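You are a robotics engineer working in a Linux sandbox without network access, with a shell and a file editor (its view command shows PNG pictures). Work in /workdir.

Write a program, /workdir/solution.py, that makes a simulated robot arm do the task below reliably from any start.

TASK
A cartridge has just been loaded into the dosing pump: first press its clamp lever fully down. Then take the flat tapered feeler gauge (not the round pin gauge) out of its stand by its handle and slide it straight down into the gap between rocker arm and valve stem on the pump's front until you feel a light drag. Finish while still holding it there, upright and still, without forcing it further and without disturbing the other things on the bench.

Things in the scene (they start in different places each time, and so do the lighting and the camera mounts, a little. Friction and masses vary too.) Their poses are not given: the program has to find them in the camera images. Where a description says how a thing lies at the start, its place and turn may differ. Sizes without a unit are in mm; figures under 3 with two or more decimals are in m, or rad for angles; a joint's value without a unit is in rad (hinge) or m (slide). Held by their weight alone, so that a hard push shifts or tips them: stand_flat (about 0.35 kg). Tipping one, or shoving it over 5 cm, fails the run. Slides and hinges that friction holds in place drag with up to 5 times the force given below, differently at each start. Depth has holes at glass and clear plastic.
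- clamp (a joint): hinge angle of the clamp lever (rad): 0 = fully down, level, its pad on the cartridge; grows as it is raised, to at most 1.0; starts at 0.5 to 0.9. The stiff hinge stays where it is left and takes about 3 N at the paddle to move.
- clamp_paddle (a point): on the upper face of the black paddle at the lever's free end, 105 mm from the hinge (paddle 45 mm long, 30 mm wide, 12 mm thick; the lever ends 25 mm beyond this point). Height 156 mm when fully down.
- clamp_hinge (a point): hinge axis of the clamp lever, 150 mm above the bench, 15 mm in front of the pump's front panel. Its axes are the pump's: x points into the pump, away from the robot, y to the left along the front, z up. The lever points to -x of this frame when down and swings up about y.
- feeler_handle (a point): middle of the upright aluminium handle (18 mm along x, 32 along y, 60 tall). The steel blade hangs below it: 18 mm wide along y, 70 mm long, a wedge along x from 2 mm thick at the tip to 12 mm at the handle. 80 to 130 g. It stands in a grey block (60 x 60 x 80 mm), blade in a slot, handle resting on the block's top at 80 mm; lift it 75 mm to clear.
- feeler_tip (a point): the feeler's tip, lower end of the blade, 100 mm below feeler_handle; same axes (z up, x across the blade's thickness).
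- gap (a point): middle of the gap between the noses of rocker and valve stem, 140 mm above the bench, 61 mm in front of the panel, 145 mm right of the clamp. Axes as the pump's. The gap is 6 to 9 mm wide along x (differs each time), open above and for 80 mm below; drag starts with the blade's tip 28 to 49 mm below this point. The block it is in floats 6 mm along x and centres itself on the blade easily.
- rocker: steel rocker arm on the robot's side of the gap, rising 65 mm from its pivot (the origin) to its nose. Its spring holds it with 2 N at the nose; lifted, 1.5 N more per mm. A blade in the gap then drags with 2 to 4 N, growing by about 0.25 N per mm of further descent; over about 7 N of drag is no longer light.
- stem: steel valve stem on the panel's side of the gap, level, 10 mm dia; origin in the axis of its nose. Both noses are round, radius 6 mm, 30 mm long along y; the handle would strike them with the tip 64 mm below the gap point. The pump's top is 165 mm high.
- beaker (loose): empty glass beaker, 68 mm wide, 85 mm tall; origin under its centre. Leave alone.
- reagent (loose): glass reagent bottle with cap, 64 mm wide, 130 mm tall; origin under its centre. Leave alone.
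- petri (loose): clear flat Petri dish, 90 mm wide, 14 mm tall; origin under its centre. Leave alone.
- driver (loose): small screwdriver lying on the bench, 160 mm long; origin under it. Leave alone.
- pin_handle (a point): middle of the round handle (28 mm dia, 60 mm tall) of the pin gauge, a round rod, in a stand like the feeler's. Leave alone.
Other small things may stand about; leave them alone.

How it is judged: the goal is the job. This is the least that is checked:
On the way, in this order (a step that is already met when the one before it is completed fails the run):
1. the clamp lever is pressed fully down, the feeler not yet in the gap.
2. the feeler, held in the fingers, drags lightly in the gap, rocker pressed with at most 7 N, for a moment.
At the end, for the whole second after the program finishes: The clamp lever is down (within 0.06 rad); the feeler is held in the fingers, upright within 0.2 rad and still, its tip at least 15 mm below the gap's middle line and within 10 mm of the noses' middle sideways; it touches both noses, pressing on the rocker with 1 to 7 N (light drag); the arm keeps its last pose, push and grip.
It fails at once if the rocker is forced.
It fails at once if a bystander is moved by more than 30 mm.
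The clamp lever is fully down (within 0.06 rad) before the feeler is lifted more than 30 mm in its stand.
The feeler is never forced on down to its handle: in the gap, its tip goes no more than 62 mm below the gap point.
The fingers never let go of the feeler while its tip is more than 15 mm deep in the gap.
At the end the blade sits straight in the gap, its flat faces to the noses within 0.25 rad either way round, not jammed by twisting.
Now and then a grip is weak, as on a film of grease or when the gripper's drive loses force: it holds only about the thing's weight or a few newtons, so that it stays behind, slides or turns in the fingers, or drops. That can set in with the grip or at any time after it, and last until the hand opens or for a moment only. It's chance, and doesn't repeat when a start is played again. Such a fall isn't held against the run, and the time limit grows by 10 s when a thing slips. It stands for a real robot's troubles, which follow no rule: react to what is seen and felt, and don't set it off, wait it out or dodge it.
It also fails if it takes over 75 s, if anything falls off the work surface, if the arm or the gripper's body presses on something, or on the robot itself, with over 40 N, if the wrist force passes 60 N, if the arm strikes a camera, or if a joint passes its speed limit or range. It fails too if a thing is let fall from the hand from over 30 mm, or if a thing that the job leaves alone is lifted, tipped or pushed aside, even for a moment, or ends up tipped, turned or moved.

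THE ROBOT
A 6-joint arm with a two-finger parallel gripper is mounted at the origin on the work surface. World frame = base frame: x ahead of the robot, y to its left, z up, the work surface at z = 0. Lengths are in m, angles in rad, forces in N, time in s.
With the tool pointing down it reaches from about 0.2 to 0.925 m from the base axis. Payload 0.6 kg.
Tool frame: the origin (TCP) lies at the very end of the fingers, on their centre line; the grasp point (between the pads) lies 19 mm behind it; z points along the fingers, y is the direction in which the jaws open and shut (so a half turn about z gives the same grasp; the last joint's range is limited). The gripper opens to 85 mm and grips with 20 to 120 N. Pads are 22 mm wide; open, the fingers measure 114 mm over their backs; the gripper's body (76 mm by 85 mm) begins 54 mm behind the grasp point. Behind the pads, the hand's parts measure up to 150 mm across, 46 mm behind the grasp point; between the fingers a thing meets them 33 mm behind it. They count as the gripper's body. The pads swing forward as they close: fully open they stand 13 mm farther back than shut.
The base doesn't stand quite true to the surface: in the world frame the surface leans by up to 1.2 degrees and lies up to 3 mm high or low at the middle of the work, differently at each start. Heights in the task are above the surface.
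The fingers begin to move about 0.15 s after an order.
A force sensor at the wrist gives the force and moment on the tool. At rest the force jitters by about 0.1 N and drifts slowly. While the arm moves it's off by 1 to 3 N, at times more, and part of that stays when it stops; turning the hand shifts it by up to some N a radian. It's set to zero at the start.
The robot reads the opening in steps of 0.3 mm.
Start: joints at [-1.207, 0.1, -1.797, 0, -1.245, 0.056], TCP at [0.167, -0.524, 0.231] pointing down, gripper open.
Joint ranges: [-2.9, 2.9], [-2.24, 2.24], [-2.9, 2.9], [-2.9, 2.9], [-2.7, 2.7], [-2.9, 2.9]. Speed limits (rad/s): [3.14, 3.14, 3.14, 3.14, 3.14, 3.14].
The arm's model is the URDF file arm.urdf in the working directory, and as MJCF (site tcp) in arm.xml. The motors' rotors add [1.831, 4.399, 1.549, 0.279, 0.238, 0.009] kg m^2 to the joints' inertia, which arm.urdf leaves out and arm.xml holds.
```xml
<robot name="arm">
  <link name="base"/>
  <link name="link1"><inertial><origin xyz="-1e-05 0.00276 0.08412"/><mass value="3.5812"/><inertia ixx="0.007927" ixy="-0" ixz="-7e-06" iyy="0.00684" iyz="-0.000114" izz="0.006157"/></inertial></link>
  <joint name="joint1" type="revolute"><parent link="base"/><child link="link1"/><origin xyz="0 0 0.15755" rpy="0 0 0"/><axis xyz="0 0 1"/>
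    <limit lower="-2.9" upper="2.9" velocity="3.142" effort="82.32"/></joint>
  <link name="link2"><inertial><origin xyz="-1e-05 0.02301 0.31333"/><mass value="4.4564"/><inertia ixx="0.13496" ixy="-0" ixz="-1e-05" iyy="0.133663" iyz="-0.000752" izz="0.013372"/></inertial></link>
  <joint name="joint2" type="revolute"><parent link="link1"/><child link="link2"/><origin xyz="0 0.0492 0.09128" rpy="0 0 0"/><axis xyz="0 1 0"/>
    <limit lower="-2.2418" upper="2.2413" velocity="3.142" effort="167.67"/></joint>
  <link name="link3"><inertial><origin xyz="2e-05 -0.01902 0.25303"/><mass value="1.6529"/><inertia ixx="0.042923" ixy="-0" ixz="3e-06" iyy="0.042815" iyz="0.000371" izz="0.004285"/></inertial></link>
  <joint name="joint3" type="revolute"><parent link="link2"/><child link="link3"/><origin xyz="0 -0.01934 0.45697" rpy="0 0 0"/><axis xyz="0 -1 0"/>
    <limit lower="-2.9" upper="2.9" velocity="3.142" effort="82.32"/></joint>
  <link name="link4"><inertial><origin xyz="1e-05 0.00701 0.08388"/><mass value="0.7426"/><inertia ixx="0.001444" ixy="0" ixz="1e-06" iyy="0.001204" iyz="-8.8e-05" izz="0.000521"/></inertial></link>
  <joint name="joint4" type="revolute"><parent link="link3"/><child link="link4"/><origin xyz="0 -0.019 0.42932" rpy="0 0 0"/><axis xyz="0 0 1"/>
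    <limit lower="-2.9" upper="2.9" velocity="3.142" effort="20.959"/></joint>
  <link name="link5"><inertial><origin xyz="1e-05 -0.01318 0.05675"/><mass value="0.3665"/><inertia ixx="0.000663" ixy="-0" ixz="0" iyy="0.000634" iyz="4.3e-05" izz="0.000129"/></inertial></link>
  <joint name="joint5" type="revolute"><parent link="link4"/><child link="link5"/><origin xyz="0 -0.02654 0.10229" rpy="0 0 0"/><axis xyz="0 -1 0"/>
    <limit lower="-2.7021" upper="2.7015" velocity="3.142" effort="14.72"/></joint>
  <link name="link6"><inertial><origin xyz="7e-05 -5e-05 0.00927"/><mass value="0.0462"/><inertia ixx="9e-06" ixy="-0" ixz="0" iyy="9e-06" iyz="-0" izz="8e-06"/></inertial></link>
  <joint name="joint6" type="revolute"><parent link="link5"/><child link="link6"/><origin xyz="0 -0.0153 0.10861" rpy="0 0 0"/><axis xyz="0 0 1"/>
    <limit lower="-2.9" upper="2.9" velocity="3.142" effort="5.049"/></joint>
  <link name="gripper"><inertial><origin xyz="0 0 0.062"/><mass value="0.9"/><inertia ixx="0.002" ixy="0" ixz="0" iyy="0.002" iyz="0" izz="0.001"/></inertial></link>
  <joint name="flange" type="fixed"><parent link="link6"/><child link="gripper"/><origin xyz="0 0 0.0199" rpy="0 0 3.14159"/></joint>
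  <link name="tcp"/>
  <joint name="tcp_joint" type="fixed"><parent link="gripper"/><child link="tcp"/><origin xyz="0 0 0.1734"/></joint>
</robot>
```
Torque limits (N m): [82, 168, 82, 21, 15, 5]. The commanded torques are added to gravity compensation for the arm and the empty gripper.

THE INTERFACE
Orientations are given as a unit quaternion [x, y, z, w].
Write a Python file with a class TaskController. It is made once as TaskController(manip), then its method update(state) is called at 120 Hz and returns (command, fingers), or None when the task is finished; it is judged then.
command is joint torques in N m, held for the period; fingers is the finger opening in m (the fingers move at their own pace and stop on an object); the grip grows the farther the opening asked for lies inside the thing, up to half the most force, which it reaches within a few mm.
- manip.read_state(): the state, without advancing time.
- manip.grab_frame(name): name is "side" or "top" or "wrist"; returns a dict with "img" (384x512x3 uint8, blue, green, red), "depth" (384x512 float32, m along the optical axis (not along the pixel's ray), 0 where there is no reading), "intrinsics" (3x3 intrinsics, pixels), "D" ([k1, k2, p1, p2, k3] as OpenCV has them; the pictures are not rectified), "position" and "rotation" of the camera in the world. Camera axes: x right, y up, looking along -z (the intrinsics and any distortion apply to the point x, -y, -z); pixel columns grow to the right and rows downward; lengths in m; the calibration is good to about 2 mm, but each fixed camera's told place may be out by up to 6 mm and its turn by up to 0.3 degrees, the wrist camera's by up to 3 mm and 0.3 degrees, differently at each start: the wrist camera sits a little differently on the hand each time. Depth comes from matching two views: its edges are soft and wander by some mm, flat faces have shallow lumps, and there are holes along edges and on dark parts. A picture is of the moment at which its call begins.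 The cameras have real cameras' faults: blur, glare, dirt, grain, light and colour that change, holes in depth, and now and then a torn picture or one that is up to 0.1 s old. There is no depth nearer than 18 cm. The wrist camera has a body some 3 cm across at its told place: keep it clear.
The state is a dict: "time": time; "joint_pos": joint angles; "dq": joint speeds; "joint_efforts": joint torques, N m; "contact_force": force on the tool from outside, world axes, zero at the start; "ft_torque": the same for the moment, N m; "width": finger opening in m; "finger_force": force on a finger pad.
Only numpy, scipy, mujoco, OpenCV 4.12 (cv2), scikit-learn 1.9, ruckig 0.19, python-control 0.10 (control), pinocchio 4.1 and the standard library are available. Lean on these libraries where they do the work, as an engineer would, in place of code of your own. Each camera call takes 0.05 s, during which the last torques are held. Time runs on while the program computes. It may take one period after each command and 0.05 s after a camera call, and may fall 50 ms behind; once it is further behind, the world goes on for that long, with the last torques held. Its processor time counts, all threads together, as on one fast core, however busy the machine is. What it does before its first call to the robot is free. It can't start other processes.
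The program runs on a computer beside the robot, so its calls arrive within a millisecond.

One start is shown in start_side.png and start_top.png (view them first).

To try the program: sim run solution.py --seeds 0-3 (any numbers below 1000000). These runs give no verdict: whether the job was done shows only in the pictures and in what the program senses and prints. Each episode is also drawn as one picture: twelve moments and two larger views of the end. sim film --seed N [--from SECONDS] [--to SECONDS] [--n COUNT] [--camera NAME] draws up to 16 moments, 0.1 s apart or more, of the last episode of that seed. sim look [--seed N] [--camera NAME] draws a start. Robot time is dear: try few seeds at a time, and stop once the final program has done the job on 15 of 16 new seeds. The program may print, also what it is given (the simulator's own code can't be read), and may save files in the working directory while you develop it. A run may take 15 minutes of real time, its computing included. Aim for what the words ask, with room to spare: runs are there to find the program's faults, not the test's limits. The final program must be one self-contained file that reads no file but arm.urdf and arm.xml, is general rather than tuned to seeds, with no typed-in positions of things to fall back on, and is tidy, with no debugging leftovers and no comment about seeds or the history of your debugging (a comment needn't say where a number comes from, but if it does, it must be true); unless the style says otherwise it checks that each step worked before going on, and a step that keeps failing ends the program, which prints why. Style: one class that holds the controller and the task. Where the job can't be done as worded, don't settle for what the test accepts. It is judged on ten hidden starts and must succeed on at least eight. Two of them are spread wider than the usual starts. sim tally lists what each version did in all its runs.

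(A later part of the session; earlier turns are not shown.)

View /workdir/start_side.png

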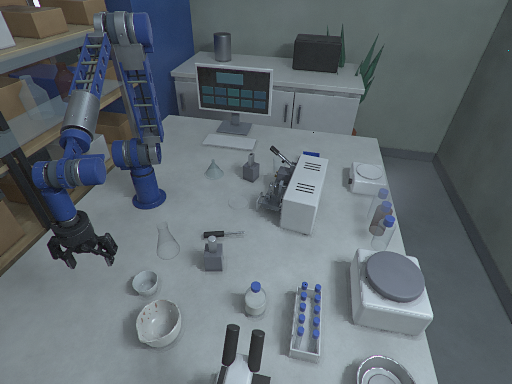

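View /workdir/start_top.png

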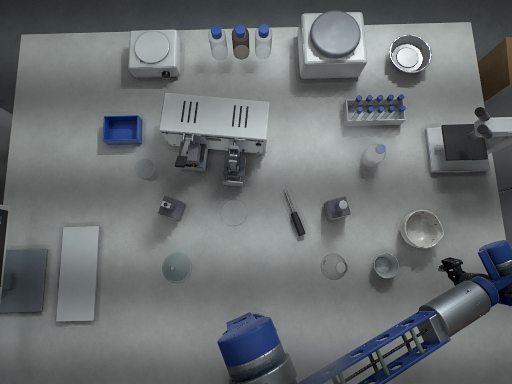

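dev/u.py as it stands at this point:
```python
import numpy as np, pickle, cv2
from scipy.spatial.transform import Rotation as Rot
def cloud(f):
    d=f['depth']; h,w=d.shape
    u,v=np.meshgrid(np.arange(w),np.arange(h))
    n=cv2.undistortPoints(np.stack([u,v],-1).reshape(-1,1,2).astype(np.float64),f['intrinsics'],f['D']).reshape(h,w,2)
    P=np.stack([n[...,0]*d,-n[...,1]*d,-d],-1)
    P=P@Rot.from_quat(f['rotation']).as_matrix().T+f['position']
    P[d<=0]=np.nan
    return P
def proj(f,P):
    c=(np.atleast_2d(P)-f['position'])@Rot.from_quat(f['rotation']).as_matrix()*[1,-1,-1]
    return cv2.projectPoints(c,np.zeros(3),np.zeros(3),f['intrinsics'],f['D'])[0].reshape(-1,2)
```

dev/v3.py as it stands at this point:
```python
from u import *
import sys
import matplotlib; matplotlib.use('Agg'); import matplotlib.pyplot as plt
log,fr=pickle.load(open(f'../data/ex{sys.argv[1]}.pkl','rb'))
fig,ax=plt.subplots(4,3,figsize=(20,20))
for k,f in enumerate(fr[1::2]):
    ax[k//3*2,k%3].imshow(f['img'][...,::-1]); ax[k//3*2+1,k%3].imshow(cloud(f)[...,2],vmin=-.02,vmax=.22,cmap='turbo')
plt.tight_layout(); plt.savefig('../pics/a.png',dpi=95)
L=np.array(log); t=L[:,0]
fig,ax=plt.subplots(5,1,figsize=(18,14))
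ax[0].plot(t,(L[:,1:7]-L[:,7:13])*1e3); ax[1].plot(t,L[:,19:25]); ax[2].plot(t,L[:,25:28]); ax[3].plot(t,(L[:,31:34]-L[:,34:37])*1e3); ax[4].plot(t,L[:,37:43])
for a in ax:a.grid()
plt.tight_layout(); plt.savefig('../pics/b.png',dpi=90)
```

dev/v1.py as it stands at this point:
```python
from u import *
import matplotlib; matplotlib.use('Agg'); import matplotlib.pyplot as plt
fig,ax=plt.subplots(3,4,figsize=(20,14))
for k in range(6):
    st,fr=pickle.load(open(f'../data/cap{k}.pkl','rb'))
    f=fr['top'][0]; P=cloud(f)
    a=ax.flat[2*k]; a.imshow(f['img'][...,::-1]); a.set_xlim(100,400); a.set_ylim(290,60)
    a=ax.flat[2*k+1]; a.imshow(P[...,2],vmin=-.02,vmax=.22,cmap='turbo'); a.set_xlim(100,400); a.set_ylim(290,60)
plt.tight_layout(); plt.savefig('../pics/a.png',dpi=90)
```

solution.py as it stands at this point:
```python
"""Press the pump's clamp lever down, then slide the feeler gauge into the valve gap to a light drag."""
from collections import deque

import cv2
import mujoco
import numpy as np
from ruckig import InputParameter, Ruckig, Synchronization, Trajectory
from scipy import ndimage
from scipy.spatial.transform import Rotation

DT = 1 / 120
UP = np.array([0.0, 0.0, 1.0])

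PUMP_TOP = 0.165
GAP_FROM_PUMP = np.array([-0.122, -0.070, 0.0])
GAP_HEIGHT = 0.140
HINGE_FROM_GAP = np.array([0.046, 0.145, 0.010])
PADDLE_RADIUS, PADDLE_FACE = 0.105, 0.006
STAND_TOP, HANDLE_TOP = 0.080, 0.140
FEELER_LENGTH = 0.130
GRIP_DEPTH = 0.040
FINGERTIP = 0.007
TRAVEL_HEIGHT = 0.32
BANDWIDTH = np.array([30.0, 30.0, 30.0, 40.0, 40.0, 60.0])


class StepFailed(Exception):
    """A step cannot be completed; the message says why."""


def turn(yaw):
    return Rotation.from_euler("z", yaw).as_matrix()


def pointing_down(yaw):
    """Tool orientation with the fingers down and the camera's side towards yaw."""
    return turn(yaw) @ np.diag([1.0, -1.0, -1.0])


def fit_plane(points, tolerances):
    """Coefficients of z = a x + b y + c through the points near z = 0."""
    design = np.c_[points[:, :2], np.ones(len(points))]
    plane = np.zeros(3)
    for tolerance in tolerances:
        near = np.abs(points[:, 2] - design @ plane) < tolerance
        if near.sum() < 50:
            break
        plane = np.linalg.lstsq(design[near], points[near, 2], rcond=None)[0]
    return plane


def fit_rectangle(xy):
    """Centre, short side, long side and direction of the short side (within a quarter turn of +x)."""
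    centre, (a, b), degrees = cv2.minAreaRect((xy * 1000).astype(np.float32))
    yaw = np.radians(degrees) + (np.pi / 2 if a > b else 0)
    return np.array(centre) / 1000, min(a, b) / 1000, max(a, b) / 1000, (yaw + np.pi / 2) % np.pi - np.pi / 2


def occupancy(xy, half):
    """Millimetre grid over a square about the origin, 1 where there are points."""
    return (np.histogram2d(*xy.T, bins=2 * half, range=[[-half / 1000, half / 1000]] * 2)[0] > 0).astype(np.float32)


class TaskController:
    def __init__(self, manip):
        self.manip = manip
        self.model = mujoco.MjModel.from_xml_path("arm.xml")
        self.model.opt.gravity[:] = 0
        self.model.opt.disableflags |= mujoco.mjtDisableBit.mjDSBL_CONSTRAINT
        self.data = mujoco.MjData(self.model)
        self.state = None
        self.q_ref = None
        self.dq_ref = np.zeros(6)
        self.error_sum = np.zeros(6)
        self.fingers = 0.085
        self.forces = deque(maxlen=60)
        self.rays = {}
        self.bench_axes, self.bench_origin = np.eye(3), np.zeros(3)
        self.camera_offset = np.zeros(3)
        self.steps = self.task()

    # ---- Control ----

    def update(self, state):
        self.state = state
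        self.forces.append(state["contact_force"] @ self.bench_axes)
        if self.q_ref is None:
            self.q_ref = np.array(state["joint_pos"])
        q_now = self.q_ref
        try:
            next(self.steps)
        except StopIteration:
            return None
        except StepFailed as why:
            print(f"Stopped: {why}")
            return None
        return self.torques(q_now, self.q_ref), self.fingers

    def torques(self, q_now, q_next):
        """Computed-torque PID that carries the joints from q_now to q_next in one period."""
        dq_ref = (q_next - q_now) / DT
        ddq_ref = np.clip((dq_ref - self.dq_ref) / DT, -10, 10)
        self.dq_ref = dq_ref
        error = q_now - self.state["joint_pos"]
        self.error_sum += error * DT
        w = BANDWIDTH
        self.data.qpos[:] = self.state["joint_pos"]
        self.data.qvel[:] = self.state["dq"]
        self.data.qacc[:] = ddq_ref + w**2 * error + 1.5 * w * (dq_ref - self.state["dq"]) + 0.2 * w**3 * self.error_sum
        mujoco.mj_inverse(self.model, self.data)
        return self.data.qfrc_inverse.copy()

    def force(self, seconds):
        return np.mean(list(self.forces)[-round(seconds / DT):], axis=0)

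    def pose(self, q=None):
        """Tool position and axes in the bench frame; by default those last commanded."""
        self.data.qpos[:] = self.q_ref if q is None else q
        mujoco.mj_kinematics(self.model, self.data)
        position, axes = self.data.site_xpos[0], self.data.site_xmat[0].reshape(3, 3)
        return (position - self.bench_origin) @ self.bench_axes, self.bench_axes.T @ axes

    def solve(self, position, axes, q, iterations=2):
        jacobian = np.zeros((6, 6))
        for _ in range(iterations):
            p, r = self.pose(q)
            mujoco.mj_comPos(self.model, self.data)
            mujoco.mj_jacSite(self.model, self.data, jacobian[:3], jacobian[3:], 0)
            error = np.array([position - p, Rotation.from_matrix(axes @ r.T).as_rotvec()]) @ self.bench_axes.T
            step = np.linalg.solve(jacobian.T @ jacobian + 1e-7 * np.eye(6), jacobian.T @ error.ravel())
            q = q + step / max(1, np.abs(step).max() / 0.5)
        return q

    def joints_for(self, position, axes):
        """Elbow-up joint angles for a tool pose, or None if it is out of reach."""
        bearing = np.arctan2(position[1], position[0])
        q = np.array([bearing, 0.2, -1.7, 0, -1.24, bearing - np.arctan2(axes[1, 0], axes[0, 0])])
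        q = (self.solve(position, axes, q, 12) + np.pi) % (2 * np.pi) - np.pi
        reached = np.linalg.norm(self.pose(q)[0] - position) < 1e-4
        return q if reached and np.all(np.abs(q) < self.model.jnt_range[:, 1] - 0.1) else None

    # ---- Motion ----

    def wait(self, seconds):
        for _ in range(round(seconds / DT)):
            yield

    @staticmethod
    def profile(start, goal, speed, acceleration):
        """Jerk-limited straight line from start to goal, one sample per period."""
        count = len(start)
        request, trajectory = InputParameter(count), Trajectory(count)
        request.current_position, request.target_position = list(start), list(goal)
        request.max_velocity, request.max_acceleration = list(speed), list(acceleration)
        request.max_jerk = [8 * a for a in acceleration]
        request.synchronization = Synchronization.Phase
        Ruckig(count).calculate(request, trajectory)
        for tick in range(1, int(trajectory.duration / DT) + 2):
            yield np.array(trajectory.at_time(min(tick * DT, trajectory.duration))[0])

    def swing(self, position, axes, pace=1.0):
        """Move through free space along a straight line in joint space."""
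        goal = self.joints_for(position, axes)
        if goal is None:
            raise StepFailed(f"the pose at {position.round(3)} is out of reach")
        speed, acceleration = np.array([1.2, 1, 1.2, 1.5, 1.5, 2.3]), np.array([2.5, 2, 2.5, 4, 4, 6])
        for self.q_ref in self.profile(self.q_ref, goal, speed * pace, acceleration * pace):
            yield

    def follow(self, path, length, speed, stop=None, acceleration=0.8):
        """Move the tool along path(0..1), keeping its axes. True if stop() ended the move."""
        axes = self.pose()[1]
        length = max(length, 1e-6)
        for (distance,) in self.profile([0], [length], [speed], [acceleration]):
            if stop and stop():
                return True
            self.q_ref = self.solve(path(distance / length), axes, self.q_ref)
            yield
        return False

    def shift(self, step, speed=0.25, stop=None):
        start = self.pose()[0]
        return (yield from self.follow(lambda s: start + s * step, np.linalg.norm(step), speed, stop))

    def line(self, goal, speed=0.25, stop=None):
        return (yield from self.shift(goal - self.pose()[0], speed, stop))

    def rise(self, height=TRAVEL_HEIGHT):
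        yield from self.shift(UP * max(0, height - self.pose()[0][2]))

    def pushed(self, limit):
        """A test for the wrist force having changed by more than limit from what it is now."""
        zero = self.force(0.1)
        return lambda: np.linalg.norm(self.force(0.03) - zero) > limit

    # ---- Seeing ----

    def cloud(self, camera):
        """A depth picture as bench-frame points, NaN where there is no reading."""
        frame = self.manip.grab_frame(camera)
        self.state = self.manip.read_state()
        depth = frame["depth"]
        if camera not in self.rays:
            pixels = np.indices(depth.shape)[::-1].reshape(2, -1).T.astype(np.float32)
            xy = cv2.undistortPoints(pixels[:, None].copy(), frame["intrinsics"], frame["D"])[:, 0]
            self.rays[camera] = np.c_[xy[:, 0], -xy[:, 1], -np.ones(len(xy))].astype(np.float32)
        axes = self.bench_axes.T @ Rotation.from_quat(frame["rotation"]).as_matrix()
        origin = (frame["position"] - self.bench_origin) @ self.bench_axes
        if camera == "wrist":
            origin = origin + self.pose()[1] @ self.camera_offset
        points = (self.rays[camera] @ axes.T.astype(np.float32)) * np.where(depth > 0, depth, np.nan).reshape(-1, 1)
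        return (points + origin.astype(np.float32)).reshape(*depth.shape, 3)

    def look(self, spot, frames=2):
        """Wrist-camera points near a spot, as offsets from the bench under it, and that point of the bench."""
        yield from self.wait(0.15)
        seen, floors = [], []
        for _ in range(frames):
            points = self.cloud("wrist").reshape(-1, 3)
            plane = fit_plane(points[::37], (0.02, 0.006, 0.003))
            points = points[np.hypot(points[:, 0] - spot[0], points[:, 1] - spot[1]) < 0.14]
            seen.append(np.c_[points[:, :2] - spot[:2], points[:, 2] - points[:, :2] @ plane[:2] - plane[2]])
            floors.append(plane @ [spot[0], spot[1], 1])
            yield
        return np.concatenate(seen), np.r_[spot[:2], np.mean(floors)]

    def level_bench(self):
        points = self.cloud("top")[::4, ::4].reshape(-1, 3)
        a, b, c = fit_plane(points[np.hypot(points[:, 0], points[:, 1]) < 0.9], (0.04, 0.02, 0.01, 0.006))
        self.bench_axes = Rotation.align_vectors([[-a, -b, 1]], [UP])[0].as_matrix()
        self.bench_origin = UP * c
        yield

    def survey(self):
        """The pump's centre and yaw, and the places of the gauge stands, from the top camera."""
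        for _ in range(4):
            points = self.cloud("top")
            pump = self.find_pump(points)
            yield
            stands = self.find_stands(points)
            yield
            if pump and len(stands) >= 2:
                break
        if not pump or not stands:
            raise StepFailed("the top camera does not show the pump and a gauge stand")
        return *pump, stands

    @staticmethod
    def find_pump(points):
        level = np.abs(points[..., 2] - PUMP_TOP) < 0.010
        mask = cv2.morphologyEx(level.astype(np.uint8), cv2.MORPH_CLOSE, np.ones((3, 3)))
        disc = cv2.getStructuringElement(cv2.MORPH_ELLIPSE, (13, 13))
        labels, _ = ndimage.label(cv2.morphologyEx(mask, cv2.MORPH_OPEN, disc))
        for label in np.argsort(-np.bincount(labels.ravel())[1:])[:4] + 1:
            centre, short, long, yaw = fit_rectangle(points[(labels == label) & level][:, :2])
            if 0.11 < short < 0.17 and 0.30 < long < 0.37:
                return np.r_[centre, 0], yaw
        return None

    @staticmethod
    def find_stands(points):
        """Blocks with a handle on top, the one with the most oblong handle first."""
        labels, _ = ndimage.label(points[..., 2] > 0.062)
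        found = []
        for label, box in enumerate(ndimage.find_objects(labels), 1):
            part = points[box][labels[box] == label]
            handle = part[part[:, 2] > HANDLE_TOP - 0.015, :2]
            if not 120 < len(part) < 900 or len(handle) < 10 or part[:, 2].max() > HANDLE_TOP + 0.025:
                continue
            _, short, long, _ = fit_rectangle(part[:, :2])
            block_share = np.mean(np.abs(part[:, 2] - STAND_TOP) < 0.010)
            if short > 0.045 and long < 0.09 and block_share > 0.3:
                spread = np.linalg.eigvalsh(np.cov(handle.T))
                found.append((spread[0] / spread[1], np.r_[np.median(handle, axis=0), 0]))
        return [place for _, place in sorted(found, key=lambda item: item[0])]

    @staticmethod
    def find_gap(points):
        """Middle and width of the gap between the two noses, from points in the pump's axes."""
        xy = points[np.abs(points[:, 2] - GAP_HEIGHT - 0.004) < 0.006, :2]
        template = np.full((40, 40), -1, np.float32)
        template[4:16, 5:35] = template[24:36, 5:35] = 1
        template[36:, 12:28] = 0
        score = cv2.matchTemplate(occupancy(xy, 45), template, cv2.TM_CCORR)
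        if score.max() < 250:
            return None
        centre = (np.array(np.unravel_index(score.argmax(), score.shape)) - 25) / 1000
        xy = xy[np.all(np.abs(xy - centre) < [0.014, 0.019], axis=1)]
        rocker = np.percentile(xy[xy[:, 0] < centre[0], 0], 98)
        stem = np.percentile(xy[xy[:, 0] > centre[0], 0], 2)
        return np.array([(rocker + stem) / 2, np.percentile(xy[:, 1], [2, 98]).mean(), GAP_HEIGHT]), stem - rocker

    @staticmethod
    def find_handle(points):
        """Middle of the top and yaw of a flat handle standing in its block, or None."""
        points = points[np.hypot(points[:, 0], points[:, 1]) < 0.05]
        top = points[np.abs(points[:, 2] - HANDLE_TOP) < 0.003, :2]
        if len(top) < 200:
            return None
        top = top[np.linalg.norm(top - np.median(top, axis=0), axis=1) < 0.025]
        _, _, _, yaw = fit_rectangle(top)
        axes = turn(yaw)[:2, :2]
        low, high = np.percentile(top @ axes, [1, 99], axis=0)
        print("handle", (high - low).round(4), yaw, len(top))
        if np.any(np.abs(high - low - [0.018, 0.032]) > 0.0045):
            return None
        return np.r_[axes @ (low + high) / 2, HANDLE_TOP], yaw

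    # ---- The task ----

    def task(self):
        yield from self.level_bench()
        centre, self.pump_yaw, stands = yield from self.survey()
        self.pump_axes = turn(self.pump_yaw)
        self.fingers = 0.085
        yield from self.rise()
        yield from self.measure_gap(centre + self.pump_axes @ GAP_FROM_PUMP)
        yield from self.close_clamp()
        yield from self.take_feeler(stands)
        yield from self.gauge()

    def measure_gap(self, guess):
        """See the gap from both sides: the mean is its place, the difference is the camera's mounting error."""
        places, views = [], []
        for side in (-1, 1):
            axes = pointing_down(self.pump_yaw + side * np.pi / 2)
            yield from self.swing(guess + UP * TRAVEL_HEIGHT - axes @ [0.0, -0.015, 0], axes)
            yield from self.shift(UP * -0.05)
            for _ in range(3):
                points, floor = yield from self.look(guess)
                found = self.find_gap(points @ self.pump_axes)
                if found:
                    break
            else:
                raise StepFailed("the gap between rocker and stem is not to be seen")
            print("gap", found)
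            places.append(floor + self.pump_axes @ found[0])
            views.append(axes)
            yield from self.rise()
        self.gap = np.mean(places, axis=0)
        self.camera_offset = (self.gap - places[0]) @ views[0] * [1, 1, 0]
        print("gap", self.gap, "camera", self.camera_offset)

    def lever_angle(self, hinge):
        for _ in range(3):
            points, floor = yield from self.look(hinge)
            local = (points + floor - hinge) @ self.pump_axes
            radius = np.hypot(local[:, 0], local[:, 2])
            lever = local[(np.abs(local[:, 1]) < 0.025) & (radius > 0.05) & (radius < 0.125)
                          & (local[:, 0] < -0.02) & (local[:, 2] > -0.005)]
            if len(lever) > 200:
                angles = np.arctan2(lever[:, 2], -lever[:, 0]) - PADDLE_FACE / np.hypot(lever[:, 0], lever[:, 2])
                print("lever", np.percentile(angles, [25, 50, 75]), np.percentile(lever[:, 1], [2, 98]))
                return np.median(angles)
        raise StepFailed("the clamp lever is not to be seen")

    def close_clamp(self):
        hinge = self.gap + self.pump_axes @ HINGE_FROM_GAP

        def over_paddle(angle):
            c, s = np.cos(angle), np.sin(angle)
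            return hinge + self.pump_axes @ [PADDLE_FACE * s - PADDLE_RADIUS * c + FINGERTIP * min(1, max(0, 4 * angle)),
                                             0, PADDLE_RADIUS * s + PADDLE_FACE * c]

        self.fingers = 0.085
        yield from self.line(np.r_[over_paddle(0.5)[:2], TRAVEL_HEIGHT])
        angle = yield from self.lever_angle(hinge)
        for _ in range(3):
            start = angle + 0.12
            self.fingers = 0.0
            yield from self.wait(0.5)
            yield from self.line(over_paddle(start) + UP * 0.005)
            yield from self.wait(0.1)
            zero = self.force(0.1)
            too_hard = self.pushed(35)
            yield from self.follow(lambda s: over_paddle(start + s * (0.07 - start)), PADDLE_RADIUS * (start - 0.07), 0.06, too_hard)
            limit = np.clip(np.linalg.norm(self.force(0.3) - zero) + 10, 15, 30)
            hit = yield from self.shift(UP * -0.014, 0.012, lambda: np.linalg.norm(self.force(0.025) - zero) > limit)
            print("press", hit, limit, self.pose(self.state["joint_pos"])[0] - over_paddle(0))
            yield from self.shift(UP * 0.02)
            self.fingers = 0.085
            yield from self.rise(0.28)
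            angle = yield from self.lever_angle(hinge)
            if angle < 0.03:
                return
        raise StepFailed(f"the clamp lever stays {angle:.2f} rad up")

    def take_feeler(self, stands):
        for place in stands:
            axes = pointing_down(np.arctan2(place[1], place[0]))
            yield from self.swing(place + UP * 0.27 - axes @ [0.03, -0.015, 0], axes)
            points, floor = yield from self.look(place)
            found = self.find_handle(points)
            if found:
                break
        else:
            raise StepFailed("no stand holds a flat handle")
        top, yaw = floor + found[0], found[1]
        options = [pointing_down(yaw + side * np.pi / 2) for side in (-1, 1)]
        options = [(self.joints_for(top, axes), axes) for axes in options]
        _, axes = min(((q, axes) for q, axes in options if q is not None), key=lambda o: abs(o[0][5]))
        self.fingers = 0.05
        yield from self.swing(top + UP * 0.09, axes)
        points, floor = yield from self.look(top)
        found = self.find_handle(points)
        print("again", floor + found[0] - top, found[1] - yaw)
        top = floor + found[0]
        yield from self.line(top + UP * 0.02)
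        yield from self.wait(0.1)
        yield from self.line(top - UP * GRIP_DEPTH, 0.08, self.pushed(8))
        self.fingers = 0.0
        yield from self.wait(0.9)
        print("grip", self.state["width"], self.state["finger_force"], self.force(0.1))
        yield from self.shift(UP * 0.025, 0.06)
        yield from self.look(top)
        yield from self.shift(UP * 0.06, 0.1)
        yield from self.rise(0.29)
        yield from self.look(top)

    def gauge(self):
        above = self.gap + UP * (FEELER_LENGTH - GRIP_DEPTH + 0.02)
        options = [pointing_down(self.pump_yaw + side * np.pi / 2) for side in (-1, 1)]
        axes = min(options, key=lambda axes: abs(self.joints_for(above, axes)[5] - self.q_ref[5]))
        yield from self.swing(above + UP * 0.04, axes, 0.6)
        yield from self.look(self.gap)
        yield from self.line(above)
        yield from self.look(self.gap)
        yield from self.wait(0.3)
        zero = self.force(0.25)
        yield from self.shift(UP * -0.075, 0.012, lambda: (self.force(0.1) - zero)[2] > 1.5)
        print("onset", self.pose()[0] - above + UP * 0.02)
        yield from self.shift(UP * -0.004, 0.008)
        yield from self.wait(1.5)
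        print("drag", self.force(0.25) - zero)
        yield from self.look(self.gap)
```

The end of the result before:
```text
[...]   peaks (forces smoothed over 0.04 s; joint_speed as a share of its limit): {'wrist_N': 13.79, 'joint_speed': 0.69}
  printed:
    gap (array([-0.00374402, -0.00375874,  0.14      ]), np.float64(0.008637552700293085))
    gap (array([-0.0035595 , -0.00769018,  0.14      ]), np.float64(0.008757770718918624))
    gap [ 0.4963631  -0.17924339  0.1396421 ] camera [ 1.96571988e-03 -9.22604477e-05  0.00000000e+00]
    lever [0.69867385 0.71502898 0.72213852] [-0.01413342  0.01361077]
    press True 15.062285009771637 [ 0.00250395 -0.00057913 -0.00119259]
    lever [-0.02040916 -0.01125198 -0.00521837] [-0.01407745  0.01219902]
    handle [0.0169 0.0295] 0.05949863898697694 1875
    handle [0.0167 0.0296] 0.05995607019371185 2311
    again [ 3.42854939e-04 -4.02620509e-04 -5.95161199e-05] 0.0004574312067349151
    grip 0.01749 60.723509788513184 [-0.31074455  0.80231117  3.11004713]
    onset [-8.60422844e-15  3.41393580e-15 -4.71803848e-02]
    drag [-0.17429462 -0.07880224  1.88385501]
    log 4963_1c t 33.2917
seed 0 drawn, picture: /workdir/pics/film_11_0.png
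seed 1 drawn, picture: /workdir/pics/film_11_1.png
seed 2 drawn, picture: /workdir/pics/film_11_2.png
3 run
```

```bash
cd /workdir/dev; cat > p.py <<'E'
from u import *
import sys
import matplotlib; matplotlib.use('Agg'); import matplotlib.pyplot as plt
names=sys.argv[1:]
fig,ax=plt.subplots(len(names),3,figsize=(21,4.5*len(names)),squeeze=False)
for a,n in zip(ax,names):
    D=pickle.load(open(f'../data/r{n}.pkl','rb')); L=D['log']; t=L[:,0]
    F=L[:,1:4]@D['pump_axes']
    a[0].plot(t,F); a[0].plot(t,L[:,11]*50,'k'); a[0].plot(t,L[:,7]*100,'m');a[0].plot(t,L[:,8]/10,'c')
    k=t>t[-1]-10
    a[1].plot(t[k],F[k]-F[k][:60].mean(0)); a[2].plot(t[k],L[k,4:7]@D['pump_axes'])
    a[1].set_title(n)
for a in ax.flat:a.grid()
plt.tight_layout(); plt.savefig('../pics/b.png',dpi=90)
E
python3 p.py 4851_de 6045_e8 4963_1c
cat > im.py <<'E'
from u import *
import sys
import matplotlib; matplotlib.use('Agg'); import matplotlib.pyplot as plt
D=pickle.load(open(f'../data/r{sys.argv[1]}.pkl','rb')); idx=[int(a) for a in sys.argv[2:]]
fig,ax=plt.subplots(2,len(idx),figsize=(5*len(idx),8),squeeze=False)
for j,i in enumerate(idx):
    f=D['fr'][i]; im=f['img'][...,::-1]/255; ax[0,j].imshow((im/np.percentile(im,99)).clip(0,1)**.6); ax[0,j].set_title(f"{i} {f['t']:.1f}")
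    ax[1,j].imshow(np.where(f['depth']>0,f['depth'],np.nan),cmap='turbo',vmin=.17,vmax=.45 if f['name']=='wrist' else 1.4)
plt.tight_layout(); plt.savefig('../pics/a.png',dpi=90)
E
python3 im.py 4851_de -9 -7 -3 -1
```

View /workdir/pics/b.png

View /workdir/pics/a.png

View /workdir/pics/film_11_1.png

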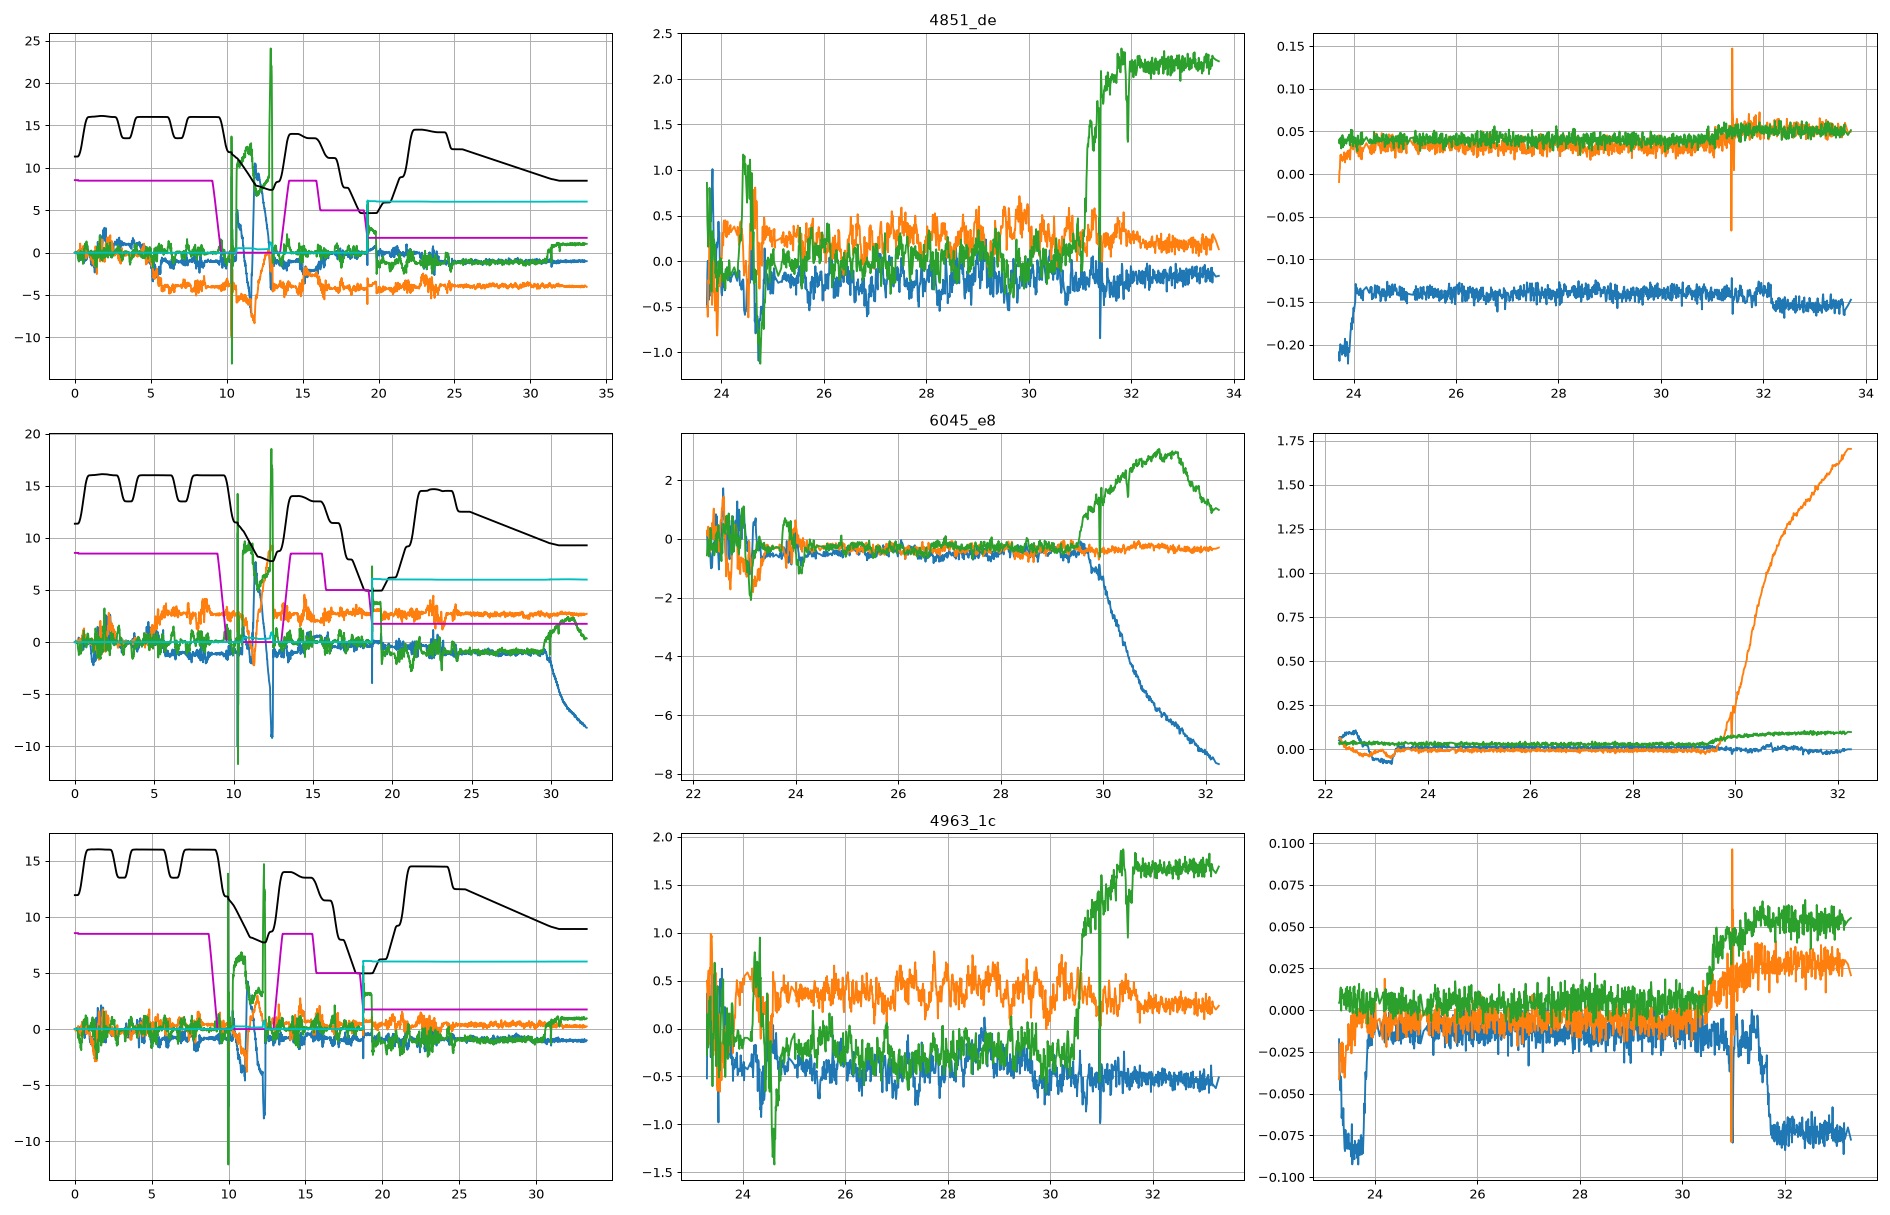

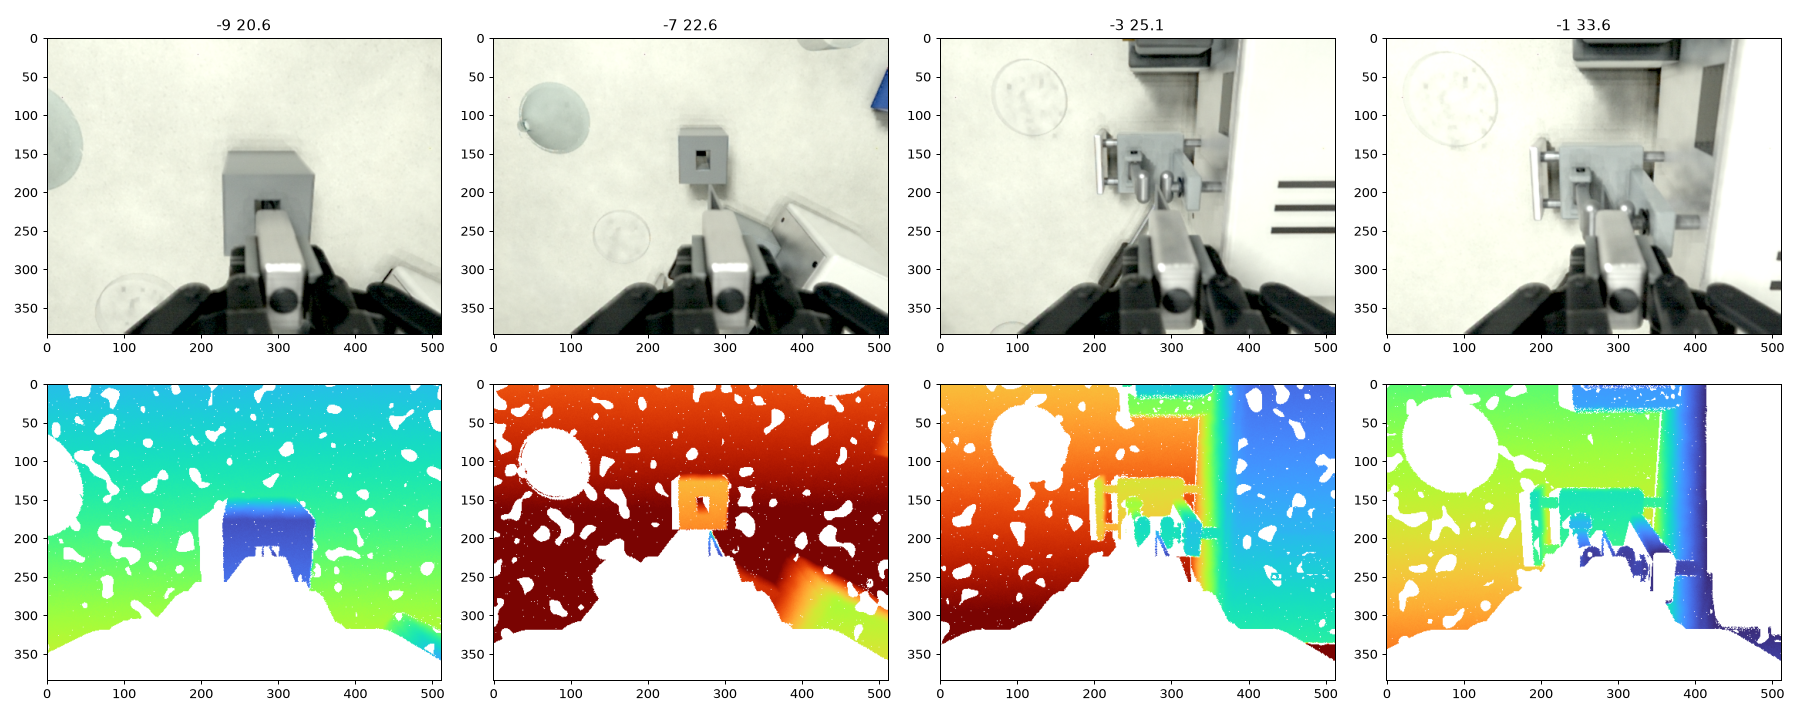

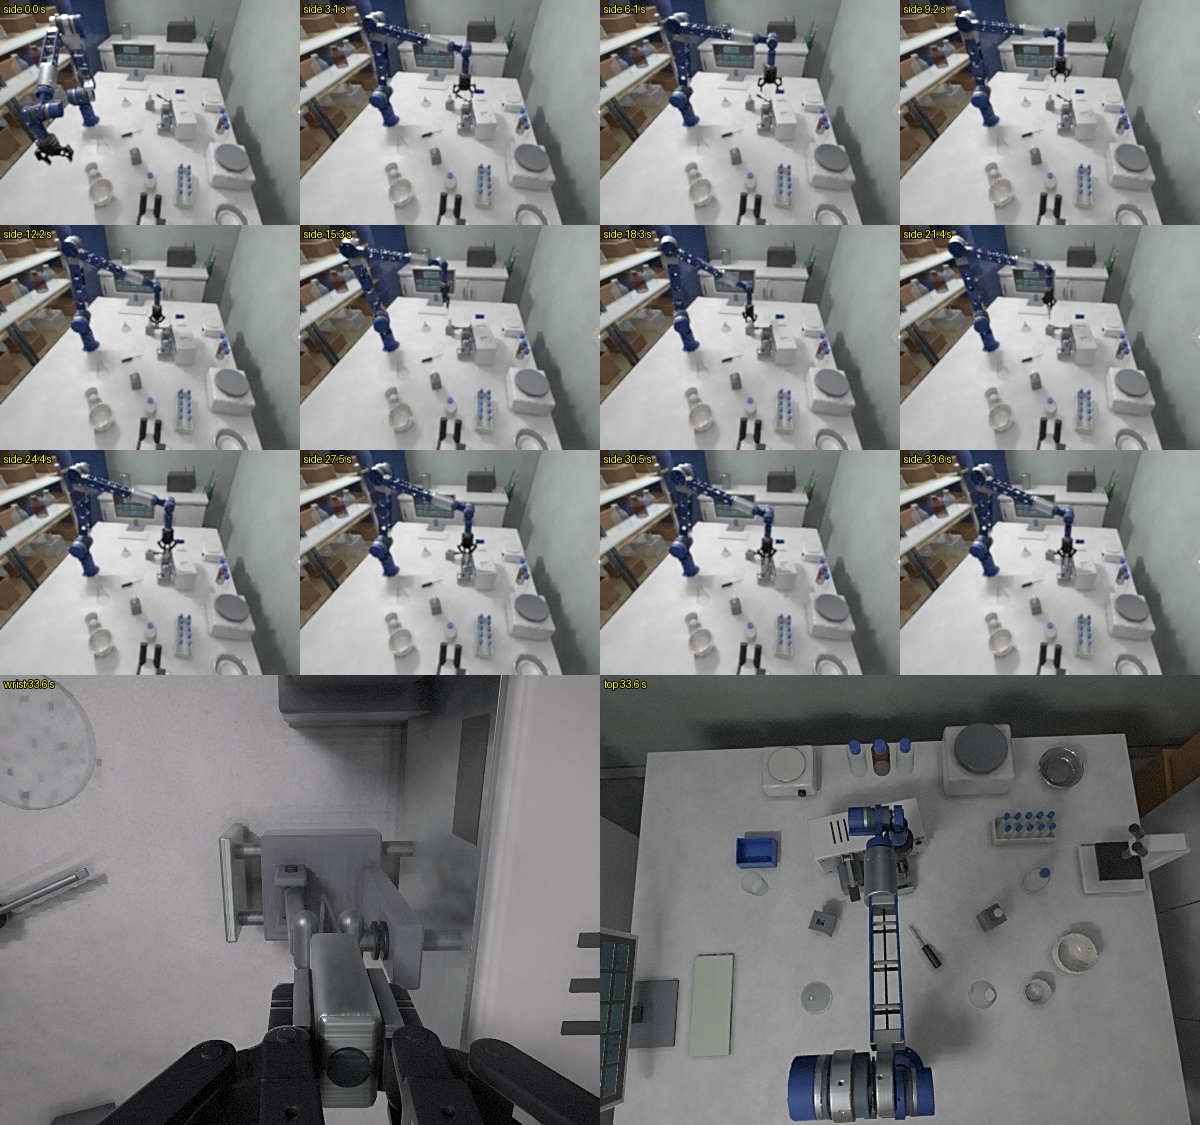

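```bash
cd /workdir/dev; cat > q.py <<'E'
from u import *
import matplotlib; matplotlib.use('Agg'); import matplotlib.pyplot as plt
fig,ax=plt.subplots(3,4,figsize=(22,15))
for a,n in zip(ax,['4851_de','6045_e8','4963_1c']):
    D=pickle.load(open(f'../data/r{n}.pkl','rb')); L=D['log']; t=L[:,0]; k=t>t[-1]-5
    a[0].plot(t[k],(L[k,9:12]-L[k,12:15])@D['pump_axes']*1e3); a[0].plot(t[k],L[k,8]/10-6)
    for j,i in enumerate([-3,-1]):
        f=D['fr'][i]; im=f['img'][...,::-1]/255; a[1+j].imshow((im/np.percentile(im,99)).clip(0,1)**.5); a[1+j].set_xlim(180,400); a[1+j].set_ylim(280,100)
        P=cloud(f).reshape(-1,3); P=((P-D['bench_origin'])@D['bench_axes']-D['gap']+np.r_[-D['camera_offset'][1]*-1,D['camera_offset'][0],0]@D['pump_axes'].T)@D['pump_axes']*1e3
        Q=P[(abs(P[:,1]-10)<35)]; a[3].scatter(Q[:,0],Q[:,2],s=1); a[3].set_xlim(-80,70); a[3].set_ylim(-100,70); a[3].grid(True)
plt.tight_layout(); plt.savefig('../pics/b.png',dpi=90)
E
python3 q.py
```

View /workdir/pics/b.png

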